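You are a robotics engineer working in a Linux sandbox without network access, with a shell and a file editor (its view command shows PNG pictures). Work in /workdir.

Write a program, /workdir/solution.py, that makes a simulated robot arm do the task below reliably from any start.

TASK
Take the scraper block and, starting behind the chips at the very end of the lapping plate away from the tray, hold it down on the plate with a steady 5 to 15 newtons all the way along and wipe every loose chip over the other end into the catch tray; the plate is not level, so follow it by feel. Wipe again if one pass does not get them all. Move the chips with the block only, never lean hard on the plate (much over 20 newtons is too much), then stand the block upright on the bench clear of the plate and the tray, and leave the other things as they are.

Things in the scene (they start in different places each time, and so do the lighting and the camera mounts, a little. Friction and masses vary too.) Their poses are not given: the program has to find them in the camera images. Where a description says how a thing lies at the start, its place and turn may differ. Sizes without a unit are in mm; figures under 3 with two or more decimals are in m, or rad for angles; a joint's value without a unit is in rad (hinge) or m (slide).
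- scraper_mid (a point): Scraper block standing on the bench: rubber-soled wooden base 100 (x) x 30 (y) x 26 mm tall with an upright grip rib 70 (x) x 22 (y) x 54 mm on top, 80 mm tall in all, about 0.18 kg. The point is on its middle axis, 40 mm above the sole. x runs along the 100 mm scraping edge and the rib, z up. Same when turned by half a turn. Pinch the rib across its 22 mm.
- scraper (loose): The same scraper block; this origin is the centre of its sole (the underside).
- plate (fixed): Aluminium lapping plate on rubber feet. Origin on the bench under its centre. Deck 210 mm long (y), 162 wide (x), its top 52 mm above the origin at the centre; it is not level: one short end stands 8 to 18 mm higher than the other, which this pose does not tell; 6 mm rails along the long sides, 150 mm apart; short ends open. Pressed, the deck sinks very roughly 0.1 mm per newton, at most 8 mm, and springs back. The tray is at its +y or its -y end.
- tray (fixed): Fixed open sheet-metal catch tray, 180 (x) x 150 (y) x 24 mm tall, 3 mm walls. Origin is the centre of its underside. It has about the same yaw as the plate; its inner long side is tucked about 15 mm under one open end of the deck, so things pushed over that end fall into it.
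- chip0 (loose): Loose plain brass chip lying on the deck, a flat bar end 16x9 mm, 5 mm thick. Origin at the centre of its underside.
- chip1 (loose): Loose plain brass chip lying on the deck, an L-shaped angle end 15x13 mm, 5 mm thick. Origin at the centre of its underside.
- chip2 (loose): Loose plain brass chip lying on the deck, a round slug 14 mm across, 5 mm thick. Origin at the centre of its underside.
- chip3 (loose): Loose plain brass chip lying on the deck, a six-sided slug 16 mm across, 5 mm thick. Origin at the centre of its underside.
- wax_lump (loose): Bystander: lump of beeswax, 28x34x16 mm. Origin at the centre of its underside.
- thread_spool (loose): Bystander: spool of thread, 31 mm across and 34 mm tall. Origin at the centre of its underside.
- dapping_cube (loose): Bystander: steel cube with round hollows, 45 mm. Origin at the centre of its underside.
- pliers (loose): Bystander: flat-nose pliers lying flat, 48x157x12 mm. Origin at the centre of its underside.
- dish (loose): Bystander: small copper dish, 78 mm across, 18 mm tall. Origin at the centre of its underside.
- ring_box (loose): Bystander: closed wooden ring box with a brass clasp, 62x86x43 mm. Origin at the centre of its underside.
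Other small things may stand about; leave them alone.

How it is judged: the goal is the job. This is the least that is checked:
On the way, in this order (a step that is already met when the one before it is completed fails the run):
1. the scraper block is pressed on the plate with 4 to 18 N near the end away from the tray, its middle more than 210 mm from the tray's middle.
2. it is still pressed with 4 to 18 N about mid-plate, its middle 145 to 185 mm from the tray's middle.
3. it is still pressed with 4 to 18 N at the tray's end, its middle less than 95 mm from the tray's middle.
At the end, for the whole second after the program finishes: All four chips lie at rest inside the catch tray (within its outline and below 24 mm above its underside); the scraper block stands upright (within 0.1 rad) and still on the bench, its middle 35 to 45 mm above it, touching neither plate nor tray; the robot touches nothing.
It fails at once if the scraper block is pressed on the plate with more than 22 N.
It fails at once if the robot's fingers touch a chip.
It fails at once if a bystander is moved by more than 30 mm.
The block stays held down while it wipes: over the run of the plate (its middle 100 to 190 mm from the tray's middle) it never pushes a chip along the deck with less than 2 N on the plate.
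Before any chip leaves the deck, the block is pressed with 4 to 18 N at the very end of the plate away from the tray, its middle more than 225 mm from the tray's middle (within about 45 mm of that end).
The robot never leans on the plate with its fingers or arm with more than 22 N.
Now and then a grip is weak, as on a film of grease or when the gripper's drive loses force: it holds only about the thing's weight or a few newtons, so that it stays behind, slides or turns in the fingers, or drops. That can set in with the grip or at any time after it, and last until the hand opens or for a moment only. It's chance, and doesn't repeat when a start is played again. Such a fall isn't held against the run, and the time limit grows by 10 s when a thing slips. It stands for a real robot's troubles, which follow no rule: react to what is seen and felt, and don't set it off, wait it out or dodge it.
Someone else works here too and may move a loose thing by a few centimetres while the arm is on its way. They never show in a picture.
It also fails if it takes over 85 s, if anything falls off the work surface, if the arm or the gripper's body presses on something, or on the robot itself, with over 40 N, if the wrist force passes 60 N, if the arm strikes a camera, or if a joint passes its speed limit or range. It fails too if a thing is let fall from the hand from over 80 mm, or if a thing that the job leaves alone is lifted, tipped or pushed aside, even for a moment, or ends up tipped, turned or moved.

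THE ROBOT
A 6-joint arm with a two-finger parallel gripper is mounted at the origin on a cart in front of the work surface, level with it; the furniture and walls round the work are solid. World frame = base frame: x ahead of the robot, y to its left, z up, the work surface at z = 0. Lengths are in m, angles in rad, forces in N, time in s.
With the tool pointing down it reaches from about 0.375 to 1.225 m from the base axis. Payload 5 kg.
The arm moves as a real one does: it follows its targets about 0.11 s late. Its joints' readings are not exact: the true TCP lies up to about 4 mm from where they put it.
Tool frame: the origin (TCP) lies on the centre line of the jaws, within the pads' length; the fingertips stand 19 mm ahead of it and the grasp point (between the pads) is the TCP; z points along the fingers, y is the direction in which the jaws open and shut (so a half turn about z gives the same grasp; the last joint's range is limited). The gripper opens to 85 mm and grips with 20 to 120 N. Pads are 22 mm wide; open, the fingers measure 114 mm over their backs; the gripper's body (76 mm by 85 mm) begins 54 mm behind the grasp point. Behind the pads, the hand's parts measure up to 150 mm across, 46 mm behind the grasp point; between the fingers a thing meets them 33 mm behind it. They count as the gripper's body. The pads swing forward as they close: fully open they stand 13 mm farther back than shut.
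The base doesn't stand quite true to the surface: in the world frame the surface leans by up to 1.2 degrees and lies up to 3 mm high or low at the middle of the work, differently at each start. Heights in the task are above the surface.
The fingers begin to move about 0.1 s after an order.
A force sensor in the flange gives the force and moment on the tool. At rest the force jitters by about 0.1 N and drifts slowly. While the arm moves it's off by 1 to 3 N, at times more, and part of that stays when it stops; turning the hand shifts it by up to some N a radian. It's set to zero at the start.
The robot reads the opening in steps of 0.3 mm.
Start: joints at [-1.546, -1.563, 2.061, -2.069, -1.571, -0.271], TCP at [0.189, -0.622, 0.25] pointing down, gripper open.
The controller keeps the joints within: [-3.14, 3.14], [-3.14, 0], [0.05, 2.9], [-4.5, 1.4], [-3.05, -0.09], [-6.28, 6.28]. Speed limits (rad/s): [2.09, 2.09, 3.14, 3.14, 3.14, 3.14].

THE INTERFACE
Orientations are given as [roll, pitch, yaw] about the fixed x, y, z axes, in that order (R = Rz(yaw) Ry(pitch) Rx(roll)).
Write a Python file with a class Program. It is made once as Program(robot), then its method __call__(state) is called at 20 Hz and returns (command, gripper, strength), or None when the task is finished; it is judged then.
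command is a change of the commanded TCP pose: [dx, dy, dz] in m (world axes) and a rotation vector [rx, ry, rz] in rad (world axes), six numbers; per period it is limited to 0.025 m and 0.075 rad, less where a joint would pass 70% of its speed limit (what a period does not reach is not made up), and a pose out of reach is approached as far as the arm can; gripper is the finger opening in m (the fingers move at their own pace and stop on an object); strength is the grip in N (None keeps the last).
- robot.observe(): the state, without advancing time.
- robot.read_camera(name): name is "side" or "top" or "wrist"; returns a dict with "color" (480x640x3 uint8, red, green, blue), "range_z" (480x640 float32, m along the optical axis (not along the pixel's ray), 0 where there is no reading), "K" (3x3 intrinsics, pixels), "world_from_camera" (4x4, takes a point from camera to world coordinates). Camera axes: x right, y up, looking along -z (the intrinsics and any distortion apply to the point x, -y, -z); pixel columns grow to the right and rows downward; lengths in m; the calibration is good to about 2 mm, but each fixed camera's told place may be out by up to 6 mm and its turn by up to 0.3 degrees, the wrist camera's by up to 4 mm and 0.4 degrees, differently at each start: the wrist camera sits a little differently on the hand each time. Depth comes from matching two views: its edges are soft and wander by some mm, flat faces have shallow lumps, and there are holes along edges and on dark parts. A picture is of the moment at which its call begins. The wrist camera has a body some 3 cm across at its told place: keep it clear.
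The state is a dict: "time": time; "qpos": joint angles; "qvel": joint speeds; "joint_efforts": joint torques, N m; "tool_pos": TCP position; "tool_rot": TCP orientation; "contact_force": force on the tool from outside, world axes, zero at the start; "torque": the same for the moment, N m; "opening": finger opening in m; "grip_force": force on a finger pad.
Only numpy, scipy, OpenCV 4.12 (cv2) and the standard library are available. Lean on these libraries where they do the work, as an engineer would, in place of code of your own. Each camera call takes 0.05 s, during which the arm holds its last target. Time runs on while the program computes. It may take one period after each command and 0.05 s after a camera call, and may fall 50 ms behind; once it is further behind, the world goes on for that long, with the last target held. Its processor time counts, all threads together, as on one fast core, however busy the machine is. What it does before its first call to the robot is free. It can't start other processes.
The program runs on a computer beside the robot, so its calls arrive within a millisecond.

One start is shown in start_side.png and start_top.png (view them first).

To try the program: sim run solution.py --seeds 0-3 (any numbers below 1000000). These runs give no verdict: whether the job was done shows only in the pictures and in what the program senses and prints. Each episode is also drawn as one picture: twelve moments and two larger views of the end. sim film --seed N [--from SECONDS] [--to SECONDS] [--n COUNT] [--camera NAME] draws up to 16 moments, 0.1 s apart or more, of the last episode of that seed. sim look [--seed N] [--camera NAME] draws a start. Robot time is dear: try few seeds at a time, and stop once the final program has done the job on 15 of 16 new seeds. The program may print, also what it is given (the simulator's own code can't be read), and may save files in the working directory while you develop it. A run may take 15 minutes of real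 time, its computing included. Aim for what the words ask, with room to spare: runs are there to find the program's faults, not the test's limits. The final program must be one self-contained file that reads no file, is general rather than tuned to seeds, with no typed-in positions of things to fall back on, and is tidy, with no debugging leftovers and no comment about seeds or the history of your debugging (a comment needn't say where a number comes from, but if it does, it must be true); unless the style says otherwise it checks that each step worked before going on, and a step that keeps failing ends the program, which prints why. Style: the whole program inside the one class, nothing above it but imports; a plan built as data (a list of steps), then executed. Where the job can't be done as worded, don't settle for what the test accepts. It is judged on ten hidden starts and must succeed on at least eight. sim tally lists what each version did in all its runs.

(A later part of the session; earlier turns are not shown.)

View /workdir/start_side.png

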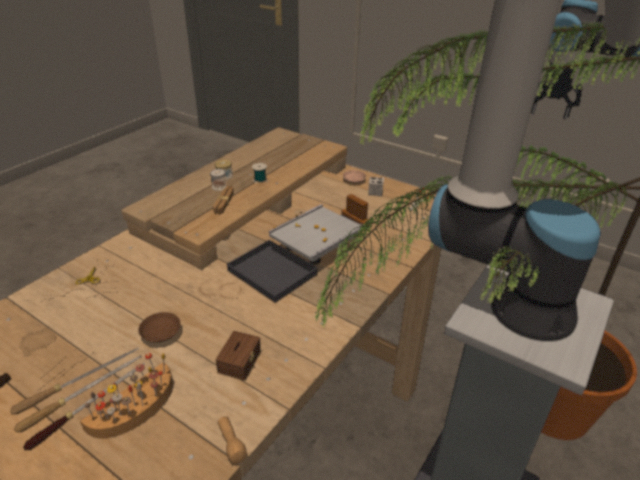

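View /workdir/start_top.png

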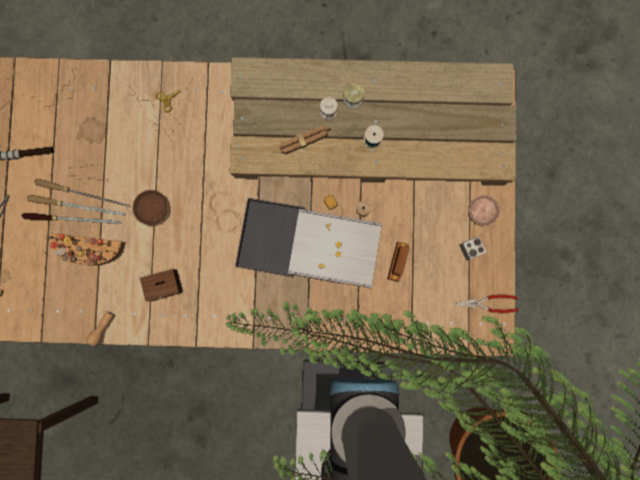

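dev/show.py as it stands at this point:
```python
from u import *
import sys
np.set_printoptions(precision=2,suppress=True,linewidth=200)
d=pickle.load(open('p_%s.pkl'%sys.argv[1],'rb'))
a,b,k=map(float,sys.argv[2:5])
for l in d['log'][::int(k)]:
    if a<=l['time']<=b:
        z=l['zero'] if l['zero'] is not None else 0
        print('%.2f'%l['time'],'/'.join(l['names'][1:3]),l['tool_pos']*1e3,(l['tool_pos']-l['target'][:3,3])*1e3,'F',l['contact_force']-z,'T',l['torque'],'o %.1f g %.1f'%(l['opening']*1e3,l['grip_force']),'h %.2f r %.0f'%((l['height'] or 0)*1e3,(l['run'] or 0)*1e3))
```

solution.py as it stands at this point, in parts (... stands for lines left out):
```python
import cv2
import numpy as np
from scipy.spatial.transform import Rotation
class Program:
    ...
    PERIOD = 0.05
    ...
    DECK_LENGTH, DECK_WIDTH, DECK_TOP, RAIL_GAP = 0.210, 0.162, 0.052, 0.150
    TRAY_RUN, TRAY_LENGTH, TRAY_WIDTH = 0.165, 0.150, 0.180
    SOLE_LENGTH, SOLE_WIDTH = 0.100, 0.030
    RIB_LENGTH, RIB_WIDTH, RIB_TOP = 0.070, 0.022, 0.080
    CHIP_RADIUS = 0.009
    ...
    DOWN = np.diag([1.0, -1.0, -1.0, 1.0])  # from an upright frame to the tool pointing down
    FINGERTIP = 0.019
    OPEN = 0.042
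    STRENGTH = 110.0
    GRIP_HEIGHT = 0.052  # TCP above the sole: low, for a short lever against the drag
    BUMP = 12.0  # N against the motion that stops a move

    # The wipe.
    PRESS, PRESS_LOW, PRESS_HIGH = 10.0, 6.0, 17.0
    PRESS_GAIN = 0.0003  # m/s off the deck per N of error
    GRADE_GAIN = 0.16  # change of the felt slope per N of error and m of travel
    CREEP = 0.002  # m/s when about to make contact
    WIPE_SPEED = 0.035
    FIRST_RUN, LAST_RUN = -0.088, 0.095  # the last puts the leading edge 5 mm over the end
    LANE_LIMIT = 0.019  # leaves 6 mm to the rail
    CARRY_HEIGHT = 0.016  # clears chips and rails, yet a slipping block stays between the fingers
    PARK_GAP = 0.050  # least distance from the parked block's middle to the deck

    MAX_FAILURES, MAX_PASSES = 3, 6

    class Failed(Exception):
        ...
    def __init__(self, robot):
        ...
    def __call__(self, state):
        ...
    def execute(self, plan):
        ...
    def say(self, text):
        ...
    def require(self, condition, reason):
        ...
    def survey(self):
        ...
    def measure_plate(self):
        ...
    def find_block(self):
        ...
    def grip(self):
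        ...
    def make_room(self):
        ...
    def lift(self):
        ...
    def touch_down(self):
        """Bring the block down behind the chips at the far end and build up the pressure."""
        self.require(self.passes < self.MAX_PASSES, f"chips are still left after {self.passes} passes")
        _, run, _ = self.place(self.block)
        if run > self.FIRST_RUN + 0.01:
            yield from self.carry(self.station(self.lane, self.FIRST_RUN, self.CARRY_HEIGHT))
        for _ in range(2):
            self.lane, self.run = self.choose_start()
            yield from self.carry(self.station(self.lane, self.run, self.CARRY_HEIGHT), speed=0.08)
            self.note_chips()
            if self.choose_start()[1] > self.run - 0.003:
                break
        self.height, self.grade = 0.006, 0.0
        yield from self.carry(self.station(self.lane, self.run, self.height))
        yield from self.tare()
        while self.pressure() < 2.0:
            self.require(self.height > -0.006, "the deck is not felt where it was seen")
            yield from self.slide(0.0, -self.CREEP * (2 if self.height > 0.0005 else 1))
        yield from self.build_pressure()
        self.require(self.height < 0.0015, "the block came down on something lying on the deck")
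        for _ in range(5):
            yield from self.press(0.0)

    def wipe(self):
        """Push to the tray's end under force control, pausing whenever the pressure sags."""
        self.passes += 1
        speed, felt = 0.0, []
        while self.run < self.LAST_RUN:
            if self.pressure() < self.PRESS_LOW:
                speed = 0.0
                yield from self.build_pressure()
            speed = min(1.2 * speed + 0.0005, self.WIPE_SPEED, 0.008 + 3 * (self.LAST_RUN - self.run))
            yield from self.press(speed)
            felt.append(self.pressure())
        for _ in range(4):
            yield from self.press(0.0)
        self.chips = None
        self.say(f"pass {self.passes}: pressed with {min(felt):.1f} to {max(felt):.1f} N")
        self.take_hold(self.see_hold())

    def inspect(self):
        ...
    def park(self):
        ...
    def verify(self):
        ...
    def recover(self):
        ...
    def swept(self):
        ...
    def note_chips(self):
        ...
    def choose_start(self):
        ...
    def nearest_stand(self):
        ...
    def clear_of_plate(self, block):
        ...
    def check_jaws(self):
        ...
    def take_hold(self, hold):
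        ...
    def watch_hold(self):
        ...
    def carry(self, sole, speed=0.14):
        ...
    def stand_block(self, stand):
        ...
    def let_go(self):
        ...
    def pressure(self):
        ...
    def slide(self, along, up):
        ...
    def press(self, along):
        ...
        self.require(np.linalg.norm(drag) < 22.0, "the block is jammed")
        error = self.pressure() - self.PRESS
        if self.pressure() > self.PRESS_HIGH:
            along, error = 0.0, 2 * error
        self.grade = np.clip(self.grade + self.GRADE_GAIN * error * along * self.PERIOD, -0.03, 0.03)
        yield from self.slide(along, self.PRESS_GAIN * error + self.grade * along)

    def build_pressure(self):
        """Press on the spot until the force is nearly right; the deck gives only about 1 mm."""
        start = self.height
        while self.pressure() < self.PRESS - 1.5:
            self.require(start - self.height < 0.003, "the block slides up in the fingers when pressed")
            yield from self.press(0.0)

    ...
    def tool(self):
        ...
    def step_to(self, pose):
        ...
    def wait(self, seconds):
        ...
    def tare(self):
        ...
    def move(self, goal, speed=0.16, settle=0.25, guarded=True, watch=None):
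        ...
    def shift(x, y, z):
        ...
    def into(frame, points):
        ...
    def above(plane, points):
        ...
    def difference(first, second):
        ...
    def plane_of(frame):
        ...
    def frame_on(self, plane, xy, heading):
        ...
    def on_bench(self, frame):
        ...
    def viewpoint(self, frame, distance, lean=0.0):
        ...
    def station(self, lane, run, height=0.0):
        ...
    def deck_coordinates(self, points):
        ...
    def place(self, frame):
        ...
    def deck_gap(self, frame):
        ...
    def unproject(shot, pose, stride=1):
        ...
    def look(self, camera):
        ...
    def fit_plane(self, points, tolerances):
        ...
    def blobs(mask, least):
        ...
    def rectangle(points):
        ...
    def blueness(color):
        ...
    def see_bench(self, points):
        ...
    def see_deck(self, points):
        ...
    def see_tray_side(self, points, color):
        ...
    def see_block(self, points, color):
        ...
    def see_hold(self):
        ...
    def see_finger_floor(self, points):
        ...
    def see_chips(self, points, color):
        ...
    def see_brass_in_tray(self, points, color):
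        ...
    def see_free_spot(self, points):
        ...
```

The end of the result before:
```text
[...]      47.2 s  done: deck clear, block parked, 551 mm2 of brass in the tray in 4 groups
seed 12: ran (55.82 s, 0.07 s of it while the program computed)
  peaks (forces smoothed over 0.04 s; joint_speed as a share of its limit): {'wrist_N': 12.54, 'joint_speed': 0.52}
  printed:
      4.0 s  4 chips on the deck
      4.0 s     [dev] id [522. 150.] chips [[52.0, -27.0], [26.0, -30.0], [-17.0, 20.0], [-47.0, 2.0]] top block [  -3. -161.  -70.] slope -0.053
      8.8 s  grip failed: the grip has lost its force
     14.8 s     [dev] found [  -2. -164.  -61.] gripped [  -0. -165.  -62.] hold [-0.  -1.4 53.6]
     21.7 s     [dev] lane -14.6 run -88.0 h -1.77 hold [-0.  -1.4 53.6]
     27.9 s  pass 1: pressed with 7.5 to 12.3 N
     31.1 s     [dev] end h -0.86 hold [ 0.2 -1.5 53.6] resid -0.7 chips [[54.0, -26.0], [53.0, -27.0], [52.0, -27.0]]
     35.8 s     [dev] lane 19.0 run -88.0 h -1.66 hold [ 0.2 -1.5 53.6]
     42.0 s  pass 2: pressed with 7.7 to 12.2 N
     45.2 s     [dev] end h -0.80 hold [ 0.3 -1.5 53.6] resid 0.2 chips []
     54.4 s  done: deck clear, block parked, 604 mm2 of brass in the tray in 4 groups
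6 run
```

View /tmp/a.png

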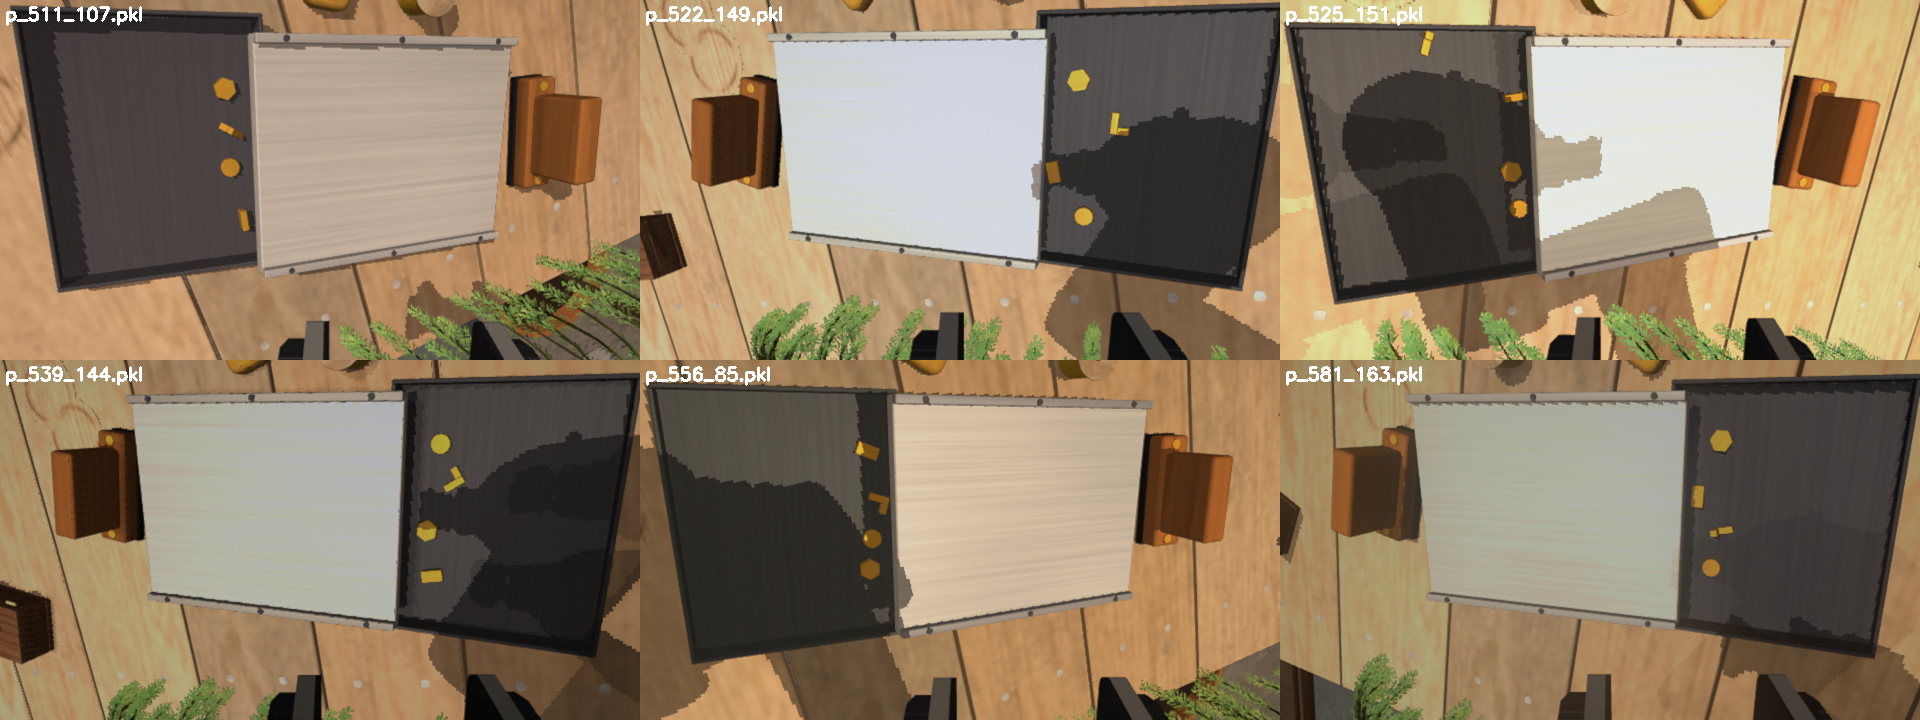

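```bash
cd /workdir; sim film --seed 8 --from 41.0 --to 42.5 --n 16 --camera wrist; cd dev;  S="s/\[[^]]*\] \[[^]]*\]//"; python3 show.py 525_151 41 42.3 1 | sed "$S"; python3 show.py 525_151 8 9.6 2 | sed "$S"; python3 show.py 556_85 14 16 1 | sed "$S"
```

```text
picture: /workdir/pics/part_0_8.png
41.00 wipe/press  F [ 1.7  -5.5   8.81] T [-1.74 -0.14 -0.04] o 20.9 g 110.7 h -2.48 r 71
41.05 wipe/press  F [ 1.3  -5.3   9.02] T [-1.74 -0.15 -0.04] o 20.9 g 110.7 h -2.49 r 73
41.10 wipe/press  F [ 1.41 -6.3   9.65] T [-1.73 -0.14 -0.04] o 20.9 g 110.7 h -2.49 r 75
41.15 wipe/press  F [ 1.4  -5.83  8.88] T [-1.72 -0.14 -0.04] o 20.9 g 110.7 h -2.51 r 77
41.20 wipe/press  F [ 1.16 -5.54  8.67] T [-1.73 -0.14 -0.03] o 20.9 g 110.7 h -2.53 r 78
41.25 wipe/press  F [ 1.28 -5.15  8.37] T [-1.72 -0.14 -0.04] o 20.9 g 110.7 h -2.55 r 80
41.30 wipe/press  F [ 1.22 -5.39  8.01] T [-1.72 -0.14 -0.05] o 20.9 g 110.7 h -2.58 r 82
41.35 wipe/press  F [ 1.3  -5.29  8.71] T [-1.72 -0.14 -0.03] o 20.9 g 110.7 h -2.60 r 84
41.40 wipe/press  F [ 1.54 -5.65  9.01] T [-1.73 -0.14 -0.02] o 20.9 g 110.7 h -2.62 r 85
41.45 wipe/press  F [ 1.61 -4.98  9.45] T [-1.73 -0.13 -0.02] o 20.9 g 110.7 h -2.63 r 87
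41.50 wipe/press  F [ 2.06 -5.97  9.52] T [-1.74 -0.13 -0.03] o 20.9 g 110.7 h -2.63 r 89
41.55 wipe/press  F [ 1.09 -5.67  9.08] T [-1.73 -0.13 -0.03] o 20.9 g 110.7 h -2.65 r 90
41.60 wipe/press  F [ 1.48 -6.18  9.49] T [-1.7  -0.13 -0.04] o 20.9 g 110.7 h -2.65 r 91
41.65 wipe/press  F [ 0.64 -5.96  9.27] T [-1.69 -0.11 -0.03] o 20.9 g 110.7 h -2.66 r 92
41.70 wipe/press  F [ 1.16 -5.09  9.97] T [-1.7  -0.13 -0.04] o 20.9 g 110.7 h -2.66 r 93
41.75 wipe/press  F [ 1.27 -5.73  8.93] T [-1.96 -0.36 -0.06] o 20.9 g 109.6 h -2.67 r 94
41.80 wipe/press  F [ 1.03 -5.9   9.05] T [-1.93 -0.35 -0.09] o 20.9 g 111.6 h -2.68 r 94
41.85 wipe/press  F [ 2.1  -6.8   9.04] T [-1.96 -0.33 -0.07] o 20.9 g 111.6 h -2.69 r 95
41.90 wipe/press  F [ 1.31 -6.81  8.72] T [-1.97 -0.32 -0.08] o 20.9 g 111.6 h -2.70 r 95
41.95 wipe/press  F [ 1.43 -6.87  8.98] T [-1.99 -0.31 -0.08] o 20.9 g 111.6 h -2.71 r 95
42.00 wipe/press  F [ 1.61 -6.72  8.75] T [-1.99 -0.3  -0.08] o 20.9 g 111.6 h -2.72 r 95
42.05 wipe/press  F [ 1.65 -6.57  8.87] T [-2.   -0.3  -0.08] o 20.9 g 111.6 h -2.73 r 95
42.10 wipe/press  F [ 1.49 -6.78  8.99] T [-2.02 -0.3  -0.07] o 20.9 g 111.6 h -2.74 r 95
42.15 inspect/inspect  F [ 1.52 -6.89  9.04] T [-2.04 -0.3  -0.08] o 20.9 g 111.6 h -2.74 r 95
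42.25 inspect/inspect  F [ 2.05 -6.86  8.98] T [-2.08 -0.33 -0.07] o 20.9 g 111.5 h -2.74 r 95
42.30 inspect/inspect  F [ 1.74 -5.77  7.41] T [-1.76 -0.46 -0.07] o 20.9 g 111.3 h -2.74 r 95
8.05 grip/grip  F [ 0.27  0.28 -0.02] T [-0.   -0.01 -0.1 ] o 41.9 g 0.0 h 0.00 r 0
8.15 grip/grip  F [ 0.06 -0.19  0.23] T [-0.01 -0.01 -0.1 ] o 41.9 g 0.0 h 0.00 r 0
8.25 grip/grip  F [ 0.16 -0.12 -0.04] T [-0.   -0.01 -0.11] o 41.9 g 0.0 h 0.00 r 0
8.35 grip/grip  F [ 0.06  0.11 -0.16] T [-0.01 -0.01 -0.1 ] o 28.8 g 0.0 h 0.00 r 0
8.45 grip/grip  F [-0.02 -0.13  0.06] T [-0.15 -0.11 -0.12] o 20.9 g 107.3 h 0.00 r 0
8.55 grip/grip  F [ 0.25 -0.36 -0.13] T [-0.14 -0.08 -0.12] o 20.9 g 107.4 h 0.00 r 0
8.65 grip/grip  F [ 0.09  0.26 -0.58] T [ 0.    0.   -0.11] o 21.2 g 79.2 h 0.00 r 0
8.75 grip/grip  F [ 0.07  0.13 -0.46] T [-0.01  0.05 -0.11] o 22.0 g 5.4 h 0.00 r 0
8.85 recover/wait  F [ 0.22 -0.09 -0.31] T [ 0.    0.05 -0.1 ] o 22.0 g 4.5 h 0.00 r 0
8.95 recover/wait  F [-0.21  0.32 -0.37] T [-0.    0.05 -0.1 ] o 22.0 g 4.4 h 0.00 r 0
9.05 recover/let_go  F [-0.22  0.16 -0.23] T [-0.01  0.05 -0.11] o 22.0 g 4.4 h 0.00 r 0
9.15 recover/let_go  F [0.35 0.47 0.18] T [-0.01 -0.01 -0.11] o 27.7 g 0.0 h 0.00 r 0
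9.25 recover/let_go  F [-0.37  0.33  0.29] T [-0.   -0.01 -0.11] o 41.3 g 0.0 h 0.00 r 0
9.35 recover/let_go  F [ 0.13  0.61 -0.14] T [-0.01 -0.01 -0.1 ] o 41.9 g 0.0 h 0.00 r 0
9.45 recover/let_go  F [0.26 0.04 0.33] T [-0.01 -0.01 -0.11] o 41.9 g 0.0 h 0.00 r 0
9.55 recover/let_go  F [ 0.03  0.68 -0.29] T [-0.   -0.02 -0.11] o 41.9 g 0.0 h 0.00 r 0
14.00 touch_down/touch_down  F [0.32 0.26 0.36] T [-0.14  0.06  0.11] o 20.9 g 107.5 h -0.50 r -88
14.05 touch_down/touch_down  F [0.09 0.08 0.85] T [-0.15  0.1   0.11] o 20.9 g 107.5 h -0.60 r -88
14.10 touch_down/touch_down  F [-0.72  0.07  2.45] T [-0.11  0.34  0.15] o 20.9 g 107.5 h -0.71 r -88
14.15 touch_down/touch_down  F [-1.78  0.34  4.5 ] T [-0.03  0.63  0.17] o 20.9 g 107.6 h -0.80 r -88
14.20 touch_down/touch_down  F [-3.28  0.4   7.06] T [0.04 0.97 0.21] o 20.9 g 107.9 h -0.84 r -88
14.25 touch_down/touch_down  F [-3.91  0.55  9.24] T [0.12 1.3  0.23] o 20.9 g 108.3 h -0.86 r -88
14.30 touch_down/touch_down  F [-5.04  1.07 10.45] T [0.18 1.55 0.26] o 20.9 g 108.5 h -0.85 r -88
14.35 touch_down/touch_down  F [-5.75  0.74 11.17] T [0.21 1.67 0.27] o 20.9 g 108.6 h -0.83 r -88
14.40 touch_down/touch_down  F [-5.92  0.95 11.37] T [0.22 1.73 0.28] o 20.9 g 108.6 h -0.82 r -88
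14.45 touch_down/touch_down  F [-5.87  1.   11.47] T [0.2  1.7  0.28] o 20.9 g 108.6 h -0.80 r -88
14.50 wipe/press  F [-5.57  0.73 11.04] T [0.2  1.65 0.27] o 20.9 g 108.6 h -0.78 r -88
14.55 wipe/press  F [-5.61  0.99 10.51] T [0.17 1.59 0.26] o 20.9 g 108.6 h -0.78 r -88
14.60 wipe/press  F [-5.09  0.6   9.79] T [0.1  1.55 0.25] o 20.9 g 108.6 h -0.78 r -88
14.65 wipe/press  F [-5.39  0.6   9.89] T [-0.06  1.55  0.24] o 20.9 g 108.6 h -0.79 r -88
14.70 wipe/press  F [-5.53 -0.5   9.43] T [-0.28  1.6   0.25] o 20.9 g 108.6 h -0.80 r -88
14.75 wipe/press  F [-5.01 -1.17  9.05] T [-0.6   1.48  0.18] o 20.9 g 108.5 h -0.81 r -87
14.80 wipe/press  F [-4.46 -2.55  7.8 ] T [-0.96  1.38  0.15] o 20.9 g 108.4 h -0.84 r -87
14.85 wipe/press  F [-3.49 -3.43  6.95] T [-1.24  1.13  0.14] o 20.9 g 108.3 h -0.88 r -87
14.90 wipe/press  F [-2.17 -3.61  5.98] T [-1.33  0.84  0.13] o 20.9 g 108.2 h -0.94 r -86
14.95 wipe/press  F [-2.02 -3.81  5.79] T [-1.37  0.67  0.13] o 20.9 g 108.2 h -1.00 r -85
15.00 wipe/build_pressure  F [-1.35 -4.19  5.7 ] T [-1.43  0.59  0.12] o 20.9 g 108.2 h -1.06 r -85
15.05 wipe/build_pressure  F [-1.46 -4.2   6.45] T [-1.48  0.57  0.13] o 20.9 g 108.2 h -1.11 r -85
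15.10 wipe/build_pressure  F [-1.49 -4.94  6.76] T [-1.63  0.69  0.14] o 20.9 g 108.3 h -1.15 r -85
15.15 wipe/build_pressure  F [-2.26 -5.38  7.86] T [-1.81  0.89  0.15] o 20.9 g 108.4 h -1.18 r -85
15.20 wipe/press  F [-3.52 -6.    9.17] T [-1.94  1.15  0.19] o 20.9 g 108.6 h -1.19 r -85
15.25 wipe/press  F [-4.12 -5.93 10.  ] T [-1.95  1.33  0.21] o 20.9 g 108.6 h -1.18 r -85
15.30 wipe/press  F [-4.82 -6.3  10.33] T [-2.    1.43  0.22] o 20.9 g 108.7 h -1.17 r -85
15.35 wipe/press  F [-4.77 -6.79 10.73] T [-2.14  1.49  0.23] o 20.9 g 108.8 h -1.15 r -85
15.40 wipe/press  F [-3.81 -5.95  9.68] T [-1.96  1.24  0.17] o 20.9 g 108.8 h -1.15 r -85
15.45 wipe/press  F [-3.17 -6.2   9.29] T [-1.93  1.02  0.14] o 20.9 g 108.7 h -1.15 r -85
15.50 wipe/press  F [-2.38 -5.65  8.1 ] T [-1.86  0.84  0.14] o 20.9 g 108.7 h -1.18 r -84
15.55 wipe/press  F [-1.74 -5.77  7.88] T [-1.83  0.73  0.14] o 20.9 g 108.7 h -1.20 r -84
15.60 wipe/press  F [-1.65 -6.02  8.18] T [-1.84  0.67  0.14] o 20.9 g 108.7 h -1.23 r -83
15.65 wipe/press  F [-1.27 -6.01  8.02] T [-1.86  0.66  0.15] o 20.9 g 108.7 h -1.25 r -83
15.70 wipe/press  F [-1.69 -6.35  8.44] T [-1.88  0.64  0.14] o 20.9 g 108.7 h -1.27 r -82
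15.75 wipe/press  F [-1.64 -6.62  8.7 ] T [-1.9   0.62  0.15] o 20.9 g 108.7 h -1.28 r -81
15.80 wipe/press  F [-1.11 -6.44  8.28] T [-1.92  0.6   0.15] o 20.9 g 108.7 h -1.30 r -80
15.85 wipe/press  F [-0.9  -6.57  8.33] T [-1.93  0.59  0.16] o 20.9 g 108.7 h -1.33 r -78
15.90 wipe/press  F [-1.85 -6.94  8.67] T [-1.95  0.58  0.15] o 20.9 g 108.7 h -1.34 r -76
15.95 wipe/press  F [-1.3  -6.79  8.81] T [-2.    0.59  0.17] o 20.9 g 108.7 h -1.36 r -75
16.00 wipe/press  F [-1.26 -7.19  9.62] T [-2.01  0.59  0.15] o 20.9 g 108.7 h -1.36 r -73
```

View /workdir/pics/part_0_8.png

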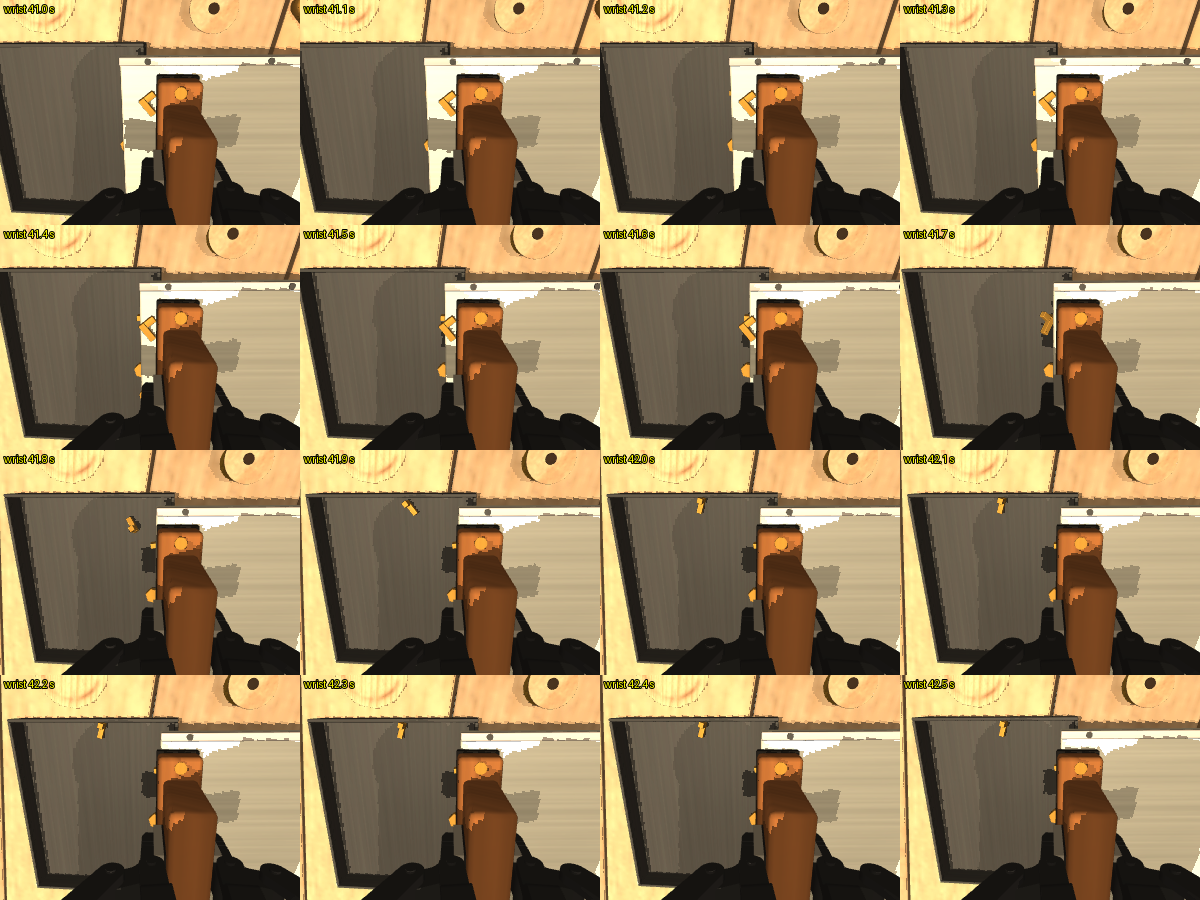

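```bash
cd /workdir; python3 - <<'E'
s=open('solution.py').read()
def rep(a,b):
    global s
    assert s.count(a)==1,a
    s=s.replace(a,b)
rep('''        yield from self.build_pressure()
        self.require(self.height < 0.0015, "the block came down on something lying on the deck")
        for _ in range(5):
            yield from self.press(0.0)
''','''        self.require(self.height < 0.002, "the block came down on something lying on the deck")
        yield from self.build_pressure(self.EASE_IN)
''')
rep('''        speed, felt = 0.0, []
''','''        speed, felt = self.EASE_IN, []
''')
rep('''                speed = 0.0
                yield from self.build_pressure()
''','''                speed = 0.0
                yield from self.build_pressure(speed)
''')
rep('''    def build_pressure(self):
        """Press on the spot until the force is nearly right; the deck gives only about 1 mm."""''','''    def build_pressure(self, along):
        """Press until the force is nearly right; the deck gives only about 1 mm under it."""''')
rep('''when pressed")
            yield from self.press(0.0)''','''when pressed")
            yield from self.press(along)''')
rep('''    WIPE_SPEED = 0.035
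''','''    WIPE_SPEED = 0.035
    EASE_IN = 0.005  # m/s along the deck while the pressure builds, so that the sole does not stick
''')
open('solution.py','w').write(s)
E
cat > dev/fault.py <<'E'

_Logged = Program
class Program(_Logged):
    """step, condition, duration, fake"""
    def __call__(s, st):
        F=FAULT; on=getattr(s,'_on',None)
        active = on is not None and st['time']<on+F['dur'] and not getattr(s,'_over',False)
        if active and F['fake']: st=dict(st,grip_force=107.0,opening=0.0209)
        c=super().__call__(st)
        if c is None: return c
        names=s._log[-1]['names']
        if on is None and s.hold is not None and F['step'] in names and F['when'](s,s.place(s.tool()@s.hold)):
            s._on=st['time']; s.say('   [dev] FAULT at %s'%(s.place(s.tool()@s.hold)*1e3).round()); active=True
        if active and c[1]>0.03: s._over=True; active=False
        return (c[0],F['gap'],c[2]) if active else c
E
mk(){ (cat solution.py dev/tail.py dev/fault.py; echo "FAULT=dict(step='$2',when=lambda s,p:$3,dur=$4,fake=$5,gap=$6)") > dev/f_$1.py; }
mk A wipe 'p[1]>0.03' 99 False 0.0225
mk B wipe 'p[1]>0.0' 99 True 0.0222
mk C lift 's.block[2,3]>0.045' 99 True 0.0225
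mk D touch_down 'p[1]>-0.128' 99 True 0.0225
mv dev/p_*.pkl dev/old/
i=13; for f in A B C D; do echo "== $f"; sim run dev/f_$f.py --seeds $i | grep -v "^1 run"; i=$((i+1)); done
```

```text
== A
seed 13: ran (65.11 s, 0.06 s of it while the program computed)
  peaks (forces smoothed over 0.04 s; joint_speed as a share of its limit): {'wrist_N': 12.06, 'joint_speed': 0.46}
  printed:
      3.5 s  4 chips on the deck
      3.5 s     [dev] id [507.  26.] chips [[44.0, 9.0], [26.0, 1.0], [-10.0, 2.0], [-42.0, -5.0]] top block [  13. -162.  -46.] slope 0.048
      8.3 s     [dev] found [   9. -165.  -44.] gripped [   9. -165.  -47.] hold [-0.   0.4 54.7]
     15.3 s     [dev] lane -9.6 run -83.2 h -2.77 hold [-0.   0.4 54.7]
     18.9 s     [dev] FAULT at [-9. 31. -2.]
     19.1 s  wipe failed: the grip has lost its force
     25.1 s     [dev] found [-8. 34.  0.] gripped [-9. 35. -1.] hold [ 0.4  0.3 53.4]
     31.9 s     [dev] lane -9.6 run -83.2 h -2.84 hold [ 0.4  0.3 53.4]
     37.6 s  pass 2: pressed with 8.5 to 11.4 N
     41.0 s     [dev] end h -3.74 hold [ 0.4  0.5 53.3] resid -0.8 chips [[50.0, 20.0], [50.0, 18.0], [51.0, 17.0]]
     46.0 s     [dev] lane 19.0 run -83.5 h -2.63 hold [ 0.4  0.5 53.3]
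     51.7 s  pass 3: pressed with 8.4 to 11.3 N
     55.1 s     [dev] end h -3.55 hold [-0.   0.4 53.2] resid -0.1 chips []
     63.7 s  done: deck clear, block parked, 558 mm2 of brass in the tray in 4 groups
seed 13 drawn, picture: /workdir/pics/film_19_13.png
== B
seed 14: ran (64.78 s, 0.07 s of it while the program computed)
  peaks (forces smoothed over 0.04 s; joint_speed as a share of its limit): {'wrist_N': 13.96, 'joint_speed': 0.52}
  printed:
      4.0 s  4 chips on the deck
      4.0 s     [dev] id [523. 147.] chips [[19.0, 4.0], [15.0, -45.0], [-6.0, 12.0], [-47.0, -2.0]] top block [   4. -165.  -60.] slope -0.067
      8.8 s     [dev] found [   1. -161.  -63.] gripped [   2. -161.  -64.] hold [ 0.2 -0.1 52.9]
     13.5 s  touch down failed: the grip has lost its force
     19.4 s     [dev] found [-15. -95.  -0.] gripped [-15. -95.  -0.] hold [ 0.7 -0.1 52.6]
     24.5 s     [dev] lane -14.2 run -82.2 h -1.86 hold [ 0.7 -0.1 52.6]
     27.2 s     [dev] FAULT at [-13.   1.  -1.]
     38.8 s  pass 1: pressed with 2.9 to 12.0 N
     39.2 s  inspect failed: the block is slipping in the fingers
     45.3 s  grip failed: the grip has lost its force
     50.8 s     [dev] found [-13.  82.   0.] gripped [-13.  82.   1.] hold [ 0.6 -0.3 51.2]
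     54.4 s     [dev] end h -8.90 hold [ 0.6 -0.3 51.2] resid -1.4 chips []
     63.4 s  done: deck clear, block parked, 522 mm2 of brass in the tray in 4 groups
seed 14 drawn, picture: /workdir/pics/film_20_14.png
== C
seed 15: ran (53.85 s)
  peaks (forces smoothed over 0.04 s; joint_speed as a share of its limit): {'wrist_N': 15.45, 'joint_speed': 0.52}
  printed:
      4.1 s  4 chips on the deck
      4.1 s     [dev] id [534. 194.] chips [[48.0, 8.0], [16.0, 37.0], [-8.0, 8.0], [-48.0, 34.0]] top block [  14. -169.  -42.] slope 0.085
      9.0 s     [dev] found [  11. -164.  -41.] gripped [  12. -159.  -41.] hold [ 0.6 -4.7 52.1]
      9.8 s     [dev] FAULT at [  11. -155.   13.]
     10.1 s  lift failed: the block has dropped out of the fingers
     15.7 s     [dev] found [  -8. -163.  -41.] gripped [  -7. -164.  -41.] hold [ 0.4 -4.7 52.3]
     21.1 s     [dev] lane -16.4 run -87.5 h -0.52 hold [ 0.4 -4.7 52.3]
     27.6 s  pass 1: pressed with 5.8 to 13.8 N
     31.1 s     [dev] end h -2.57 hold [ 0.4 -4.7 52.3] resid -0.2 chips [[49.0, 11.0], [50.0, 7.0], [51.0, 7.0]]
     34.9 s     [dev] lane 19.0 run -87.2 h -0.64 hold [ 0.4 -4.7 52.3]
     40.7 s  pass 2: pressed with 6.4 to 11.7 N
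     44.0 s     [dev] end h -2.63 hold [ 0.  -4.8 52.2] resid -0.9 chips []
     52.5 s  done: deck clear, block parked, 538 mm2 of brass in the tray in 4 groups
seed 15 drawn, picture: /workdir/pics/film_21_15.png
== D
seed 16: ran (55.6 s, 0.05 s of it while the program computed)
  peaks (forces smoothed over 0.04 s; joint_speed as a share of its limit): {'wrist_N': 11.29, 'joint_speed': 0.47}
  printed:
      3.9 s  4 chips on the deck
      3.9 s     [dev] id [562. 103.] chips [[53.0, 4.0], [16.0, 2.0], [-15.0, 14.0], [-34.0, -54.0]] top block [  -5. -154.  -64.] slope -0.060
      8.8 s     [dev] found [  -5. -164.  -63.] gripped [  -4. -166.  -63.] hold [-0.  -2.  52.3]
     11.1 s     [dev] FAULT at [  -3. -125.   14.]
     11.2 s  touch down failed: the block is slipping in the fingers
     17.0 s     [dev] found [ -3. -98.  -0.] gripped [ -3. -98.  -0.] hold [ 0.2 -2.  52.4]
     22.2 s     [dev] lane -1.7 run -81.7 h -1.98 hold [ 0.2 -2.  52.4]
     27.9 s  pass 1: pressed with 8.3 to 11.7 N
     31.2 s     [dev] end h -2.21 hold [-0.1 -1.9 52.4] resid -0.6 chips [[57.0, 7.0], [56.0, 7.0], [54.0, -0.0]]
     36.0 s     [dev] lane 19.0 run -82.5 h -2.03 hold [-0.1 -1.9 52.4]
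     41.6 s  pass 2: pressed with 7.9 to 11.7 N
     45.0 s     [dev] end h -2.37 hold [-0.1 -1.9 52.4] resid -0.0 chips []
     54.2 s  done: deck clear, block parked, 611 mm2 of brass in the tray in 4 groups
seed 16 drawn, picture: /workdir/pics/film_22_16.png
```

```bash
cd /workdir/dev; ls p_*; S="s/\[[^]]*\] \[[^]]*\]//"; python3 show.py 523_147 27 39 4 | sed "$S"; python3 show.py 523_147 12.6 14.2 2 | sed "$S"; python3 show.py 53[45]_19[45] 20.5 22.6 1 2>/dev/null| sed "$S"; f=$(ls p_53?_19?.pkl | sed 's/p_//;s/.pkl//'); python3 show.py $f 20.5 22.6 1 | sed "$S"; cd ..; sim film --seed 15 --from 9.6 --to 11.1 --n 16 --camera wrist
```

```text
p_507_26.pkl
p_523_147.pkl
p_534_194.pkl
p_562_103.pkl
27.00 wipe/press  F [-2.21  7.73 11.37] T [2.54 0.43 0.03] o 20.9 g 108.6 h -1.39 r -1
27.20 wipe/press  F [-1.48  7.12 11.08] T [2.51 0.43 0.03] o 20.9 g 108.5 h -1.30 r 6
27.40 wipe/build_pressure  F [-0.72  3.75  4.87] T [ 1.05  0.3  -0.01] o 20.9 g 107.0 h -1.43 r 10
27.60 wipe/build_pressure  F [-0.88  3.91  4.36] T [0.89 0.34 0.  ] o 20.9 g 107.0 h -1.83 r 10
27.80 wipe/build_pressure  F [-2.53  4.44  6.7 ] T [1.07 0.64 0.03] o 20.9 g 107.0 h -2.08 r 10
28.00 wipe/build_pressure  F [-1.61  4.36  6.58] T [1.11 0.52 0.02] o 20.9 g 107.0 h -2.27 r 10
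28.20 wipe/build_pressure  F [-2.31  4.59  7.51] T [1.22 0.65 0.03] o 20.9 g 107.0 h -2.44 r 10
28.40 wipe/build_pressure  F [-2.51  4.59  7.73] T [1.25 0.59 0.02] o 20.9 g 107.0 h -2.62 r 10
28.60 wipe/build_pressure  F [-2.21  4.57  8.39] T [1.27 0.6  0.03] o 20.9 g 107.0 h -2.75 r 10
28.80 wipe/build_pressure  F [-2.4   4.71  8.01] T [1.35 0.61 0.03] o 20.9 g 107.0 h -2.87 r 10
29.00 wipe/press  F [-2.22  5.13  8.37] T [1.42 0.63 0.03] o 20.9 g 107.0 h -2.99 r 10
29.20 wipe/press  F [-2.79  6.92  9.94] T [2.05 0.86 0.05] o 20.9 g 107.0 h -3.04 r 11
29.40 wipe/press  F [-1.61  5.32  7.69] T [1.4  0.42 0.  ] o 20.9 g 107.0 h -3.20 r 13
29.60 wipe/build_pressure  F [-0.96  3.09  5.44] T [ 0.83  0.23 -0.01] o 20.9 g 107.0 h -3.54 r 13
29.80 wipe/build_pressure  F [-2.03  4.01  6.44] T [1.1  0.55 0.03] o 20.9 g 107.0 h -3.80 r 13
30.00 wipe/build_pressure  F [-2.42  4.21  6.88] T [1.15 0.57 0.04] o 20.9 g 107.0 h -4.01 r 13
30.20 wipe/build_pressure  F [-1.91  4.59  7.35] T [1.22 0.58 0.03] o 20.9 g 107.0 h -4.22 r 13
30.40 wipe/build_pressure  F [-2.2   4.39  7.82] T [1.28 0.58 0.03] o 20.9 g 107.0 h -4.41 r 13
30.60 wipe/build_pressure  F [-2.17  4.99  7.82] T [1.32 0.57 0.03] o 20.9 g 107.0 h -4.59 r 13
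30.80 wipe/build_pressure  F [-1.66  4.83  7.82] T [1.35 0.54 0.02] o 20.9 g 107.0 h -4.76 r 13
31.00 wipe/build_pressure  F [-1.69  5.07  7.84] T [1.36 0.51 0.02] o 20.9 g 107.0 h -4.91 r 13
31.20 wipe/press  F [-1.33  5.25  7.59] T [1.36 0.45 0.01] o 20.9 g 107.0 h -5.02 r 13
31.40 wipe/press  F [-2.27  6.    8.74] T [1.74 0.64 0.03] o 20.9 g 107.0 h -5.15 r 14
31.60 wipe/build_pressure  F [-1.09  4.57  5.9 ] T [ 1.18  0.24 -0.  ] o 20.9 g 107.0 h -5.37 r 15
31.80 wipe/build_pressure  F [-1.25  5.03  6.32] T [1.26 0.41 0.02] o 20.9 g 107.0 h -5.63 r 15
32.00 wipe/build_pressure  F [-2.32  5.2   7.7 ] T [1.36 0.62 0.03] o 20.9 g 107.0 h -5.81 r 15
32.20 wipe/build_pressure  F [-2.    4.66  7.59] T [1.35 0.53 0.02] o 20.9 g 107.0 h -5.97 r 15
32.40 wipe/build_pressure  F [-2.36  5.69  8.64] T [1.48 0.67 0.04] o 20.9 g 107.0 h -6.10 r 15
32.60 wipe/build_pressure  F [-2.04  5.25  8.33] T [1.41 0.53 0.03] o 20.9 g 107.0 h -6.25 r 15
32.80 wipe/build_pressure  F [-2.5   5.41  8.48] T [1.54 0.67 0.03] o 20.9 g 107.0 h -6.38 r 15
33.00 wipe/build_pressure  F [-1.07  5.24  7.61] T [1.47 0.5  0.01] o 20.9 g 107.0 h -6.52 r 15
33.20 wipe/build_pressure  F [-2.2   6.17  8.45] T [1.58 0.62 0.03] o 20.9 g 107.0 h -6.66 r 15
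33.40 wipe/press  F [-2.54  5.88  9.26] T [1.7  0.73 0.04] o 20.9 g 107.0 h -6.74 r 15
33.60 wipe/press  F [-1.93  7.91  7.42] T [1.89 0.56 0.03] o 20.9 g 107.0 h -6.82 r 16
33.80 wipe/build_pressure  F [-1.39  4.52  6.72] T [1.27 0.33 0.  ] o 20.9 g 107.0 h -7.07 r 16
34.00 wipe/build_pressure  F [-1.94  5.66  8.33] T [1.49 0.54 0.03] o 20.9 g 107.0 h -7.24 r 16
34.20 wipe/build_pressure  F [-1.49  5.21  6.85] T [1.34 0.35 0.01] o 20.9 g 107.0 h -7.40 r 16
34.40 wipe/build_pressure  F [-1.2   5.33  8.06] T [1.49 0.49 0.02] o 20.9 g 107.0 h -7.57 r 16
34.60 wipe/build_pressure  F [-2.19  5.57  8.64] T [1.61 0.62 0.03] o 20.9 g 107.0 h -7.68 r 16
34.80 wipe/press  F [-1.5   4.9   7.01] T [1.45 0.38 0.01] o 20.9 g 107.0 h -7.82 r 16
35.00 wipe/build_pressure  F [-0.42  3.31  4.5 ] T [ 0.91  0.13 -0.02] o 20.9 g 107.0 h -8.08 r 16
35.20 wipe/build_pressure  F [-1.37  4.82  6.74] T [1.23 0.39 0.01] o 20.9 g 107.0 h -8.33 r 16
35.40 wipe/build_pressure  F [-2.    4.85  7.84] T [1.38 0.56 0.03] o 20.9 g 107.0 h -8.51 r 16
35.60 wipe/press  F [-2.47  5.39  8.91] T [1.47 0.7  0.05] o 20.9 g 107.0 h -8.62 r 16
35.80 wipe/press  F [-3.13  5.78  9.75] T [1.7  0.84 0.06] o 20.9 g 107.0 h -8.68 r 17
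36.00 wipe/press  F [-3.55  7.71 10.57] T [2.21 0.97 0.07] o 20.9 g 107.0 h -8.68 r 18
36.20 wipe/press  F [-1.77  6.26  9.37] T [1.8  0.47 0.02] o 20.9 g 107.0 h -8.70 r 22
36.40 wipe/press  F [-2.07  7.49  9.74] T [1.83 0.4  0.01] o 20.9 g 107.0 h -8.73 r 29
36.60 wipe/press  F [-1.52  7.15  9.95] T [1.87 0.41 0.02] o 20.9 g 107.0 h -8.76 r 36
36.80 wipe/press  F [-1.36  7.31  9.72] T [1.93 0.4  0.02] o 20.9 g 107.0 h -8.81 r 43
37.00 wipe/press  F [-2.03  7.52  9.48] T [1.99 0.42 0.01] o 20.9 g 107.0 h -8.84 r 50
37.20 wipe/press  F [-1.95  6.87  9.96] T [2.04 0.42 0.02] o 20.9 g 107.0 h -8.87 r 57
37.40 wipe/press  F [-1.09  7.46 10.5 ] T [2.07 0.41 0.01] o 20.9 g 107.0 h -8.87 r 64
37.60 wipe/press  F [-1.51  7.19 10.06] T [2.05 0.4  0.02] o 20.9 g 107.0 h -8.86 r 71
37.80 wipe/press  F [-1.35  7.11 10.14] T [2.03 0.4  0.01] o 20.9 g 107.0 h -8.86 r 78
38.00 wipe/press  F [-1.21  7.55 10.53] T [2.04 0.41 0.01] o 20.9 g 107.0 h -8.85 r 85
38.20 wipe/press  F [-1.05  6.85  9.85] T [1.93 0.4  0.01] o 20.9 g 107.0 h -8.88 r 91
38.40 wipe/press  F [-1.59  6.5  10.  ] T [1.98 0.42 0.01] o 20.9 g 107.0 h -8.89 r 94
38.60 wipe/press  F [-1.8   7.24 10.6 ] T [2.   0.43 0.01] o 20.9 g 107.0 h -8.90 r 95
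38.85 inspect/inspect  F [-1.46  6.96 10.06] T [2.03 0.39 0.01] o 20.9 g 107.0 h -8.90 r 95
12.70 touch_down/touch_down  F [ 0.11  0.22 -1.48] T [-0.17  0.03 -0.03] o 20.9 g 107.4 h 6.00 r -88
12.80 touch_down/touch_down  F [ 0.16  0.44 -1.78] T [-0.17  0.02 -0.02] o 20.9 g 107.4 h 6.00 r -88
12.90 touch_down/touch_down  F [ 0.03 -0.1   0.18] T [-0.18  0.03 -0.02] o 20.9 g 107.4 h 5.60 r -88
13.00 touch_down/touch_down  F [ 0.04 -0.01  0.26] T [-0.17  0.02 -0.02] o 20.9 g 107.4 h 5.20 r -88
13.10 touch_down/touch_down  F [-0.23  0.33  0.09] T [-0.18  0.02 -0.03] o 20.9 g 107.4 h 4.80 r -88
13.20 touch_down/touch_down  F [0.02 0.3  0.1 ] T [-0.18  0.03 -0.02] o 20.9 g 107.4 h 4.40 r -88
13.30 touch_down/touch_down  F [-0.02 -0.02  0.11] T [-0.18  0.02 -0.02] o 20.9 g 107.4 h 4.00 r -88
13.40 touch_down/touch_down  F [-0.51 -0.54 -0.06] T [-0.22  0.01 -0.03] o 20.9 g 107.8 h 3.60 r -88
13.50 recover/wait  F [-0.44 -0.13  0.02] T [-0.17  0.02 -0.02] o 21.8 g 16.3 h 3.40 r -88
13.60 recover/wait  F [-0.73 -0.07  1.78] T [-0.15  0.1  -0.01] o 21.8 g 10.0 h 3.40 r -88
13.75 recover/stand_block  F [-1.02 -0.87  1.79] T [-0.32  0.13 -0.02] o 21.8 g 9.9 h 3.40 r -88
13.90 recover/stand_block  F [ 0.44 -1.54  0.88] T [-0.52 -0.05 -0.02] o 21.8 g 9.8 h 3.40 r -88
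14.05 recover/stand_block  F [ 0.41 -0.57  0.28] T [-0.37 -0.01 -0.03] o 21.8 g 9.8 h 3.40 r -88
14.20 recover/let_go  F [ 0.26 -1.2   0.2 ] T [-0.4  -0.03 -0.03] o 21.8 g 9.8 h 3.40 r -88
20.50 touch_down/touch_down  F [ 0.4  -0.19  0.07] T [-0.2  -0.05  0.01] o 20.9 g 107.4 h 0.80 r -88
20.55 touch_down/touch_down  F [ 0.33  0.06 -0.18] T [-0.2  -0.04  0.01] o 20.9 g 107.4 h 0.60 r -88
20.60 touch_down/touch_down  F [ 0.95 -0.14  0.4 ] T [-0.21 -0.04  0.01] o 20.9 g 107.4 h 0.40 r -88
20.65 touch_down/touch_down  F [ 0.31 -0.62 -0.01] T [-0.2  -0.05  0.01] o 20.9 g 107.4 h 0.30 r -88
20.70 touch_down/touch_down  F [-0.17  0.16  0.18] T [-0.2  -0.05  0.01] o 20.9 g 107.4 h 0.20 r -88
20.75 touch_down/touch_down  F [ 0.18 -0.06 -0.27] T [-0.21 -0.05  0.01] o 20.9 g 107.4 h 0.10 r -88
20.80 touch_down/touch_down  F [ 0.48 -0.35  0.  ] T [-0.19 -0.05  0.01] o 20.9 g 107.4 h 0.00 r -88
20.85 touch_down/touch_down  F [ 0.12 -0.02 -0.11] T [-0.2  -0.05  0.  ] o 20.9 g 107.4 h -0.10 r -88
20.90 touch_down/touch_down  F [ 0.29 -0.67  0.34] T [-0.21 -0.05  0.01] o 20.9 g 107.4 h -0.20 r -88
20.95 touch_down/touch_down  F [ 0.11 -0.48  0.09] T [-0.2  -0.05  0.01] o 20.9 g 107.4 h -0.30 r -88
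21.00 touch_down/touch_down  F [-0.4  -0.72  1.62] T [-0.23  0.16  0.03] o 20.9 g 107.4 h -0.40 r -88
21.05 touch_down/touch_down  F [-2.02 -1.12  4.71] T [-0.24  0.56  0.08] o 20.9 g 107.5 h -0.48 r -88
21.10 touch_down/touch_down  F [-4.03 -1.46  6.83] T [-0.33  1.04  0.12] o 20.9 g 107.8 h -0.52 r -88
21.15 wipe/press  F [-6.34 -3.54 10.06] T [-0.81  1.69  0.16] o 20.9 g 108.4 h -0.52 r -87
21.20 wipe/press  F [-8.35 -5.62 13.27] T [-1.49  2.35  0.18] o 20.9 g 108.9 h -0.46 r -87
21.25 wipe/press  F [-7.72 -6.8  12.82] T [-1.85  2.17  0.14] o 20.9 g 109.1 h -0.41 r -86
21.30 wipe/press  F [-3.97 -5.96  8.18] T [-1.66  1.12  0.07] o 20.9 g 108.8 h -0.43 r -86
21.35 wipe/build_pressure  F [-1.77 -4.66  5.45] T [-1.31  0.48  0.03] o 20.9 g 108.5 h -0.49 r -86
21.40 wipe/build_pressure  F [-1.6  -4.27  4.65] T [-1.18  0.33  0.03] o 20.9 g 108.3 h -0.57 r -86
21.45 wipe/build_pressure  F [-1.35 -4.47  5.25] T [-1.36  0.45  0.03] o 20.9 g 108.3 h -0.63 r -86
21.50 wipe/build_pressure  F [-2.61 -5.87  6.82] T [-1.68  0.8   0.05] o 20.9 g 108.4 h -0.67 r -86
21.55 wipe/press  F [-3.73 -7.11  9.41] T [-1.88  1.19  0.09] o 20.9 g 108.5 h -0.67 r -86
21.60 wipe/press  F [-4.95 -7.07 10.28] T [-1.94  1.45  0.13] o 20.9 g 108.5 h -0.66 r -86
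21.65 wipe/press  F [-5.51 -7.32 11.45] T [-2.02  1.6   0.13] o 20.9 g 108.6 h -0.63 r -85
21.70 wipe/press  F [-5.78 -8.07 11.09] T [-2.16  1.67  0.15] o 20.9 g 108.7 h -0.60 r -85
21.75 wipe/press  F [-5.96 -8.85 11.29] T [-2.4   1.7   0.12] o 20.9 g 108.7 h -0.57 r -85
21.80 wipe/press  F [-3.96 -6.99  8.89] T [-1.99  1.16  0.07] o 20.9 g 108.6 h -0.58 r -85
21.85 wipe/press  F [-2.48 -5.82  7.84] T [-1.8   0.79  0.05] o 20.9 g 108.5 h -0.60 r -85
21.90 wipe/press  F [-2.24 -5.38  6.41] T [-1.71  0.62  0.04] o 20.9 g 108.5 h -0.65 r -84
21.95 wipe/press  F [-2.33 -5.94  6.8 ] T [-1.76  0.6   0.04] o 20.9 g 108.5 h -0.69 r -84
22.00 wipe/press  F [-2.13 -6.45  7.64] T [-1.9   0.69  0.04] o 20.9 g 108.5 h -0.72 r -83
22.05 wipe/press  F [-2.96 -7.49  8.23] T [-2.01  0.75  0.04] o 20.9 g 108.6 h -0.73 r -82
22.10 wipe/press  F [-2.66 -7.78  8.5 ] T [-2.08  0.75  0.04] o 20.9 g 108.6 h -0.75 r -81
22.15 wipe/press  F [-2.67 -7.76  7.85] T [-2.11  0.71  0.03] o 20.9 g 108.6 h -0.77 r -80
22.20 wipe/press  F [-2.37 -7.76  8.5 ] T [-2.12  0.67  0.03] o 20.9 g 108.6 h -0.79 r -78
22.25 wipe/press  F [-2.09 -8.02  8.45] T [-2.15  0.68  0.02] o 20.9 g 108.6 h -0.80 r -77
22.30 wipe/press  F [-1.85 -7.61  8.75] T [-2.18  0.67  0.03] o 20.9 g 108.6 h -0.81 r -75
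22.35 wipe/press  F [-2.06 -7.73  9.28] T [-2.17  0.66  0.02] o 20.9 g 108.6 h -0.82 r -73
22.40 wipe/press  F [-1.58 -7.87  9.16] T [-2.17  0.65  0.04] o 20.9 g 108.6 h -0.82 r -71
22.45 wipe/press  F [-1.58 -7.77  8.83] T [-2.15  0.63  0.04] o 20.9 g 108.6 h -0.83 r -70
22.50 wipe/press  F [-1.35 -7.69  8.95] T [-2.14  0.61  0.04] o 20.9 g 108.6 h -0.84 r -68
22.55 wipe/press  F [-0.7  -8.32  8.73] T [-2.14  0.63  0.03] o 20.9 g 108.6 h -0.86 r -66
22.60 wipe/press  F [-1.48 -8.86  8.46] T [-2.16  0.62  0.03] o 20.9 g 108.6 h -0.87 r -64
picture: /workdir/pics/part_1_15.png
```

View /workdir/pics/part_1_15.png

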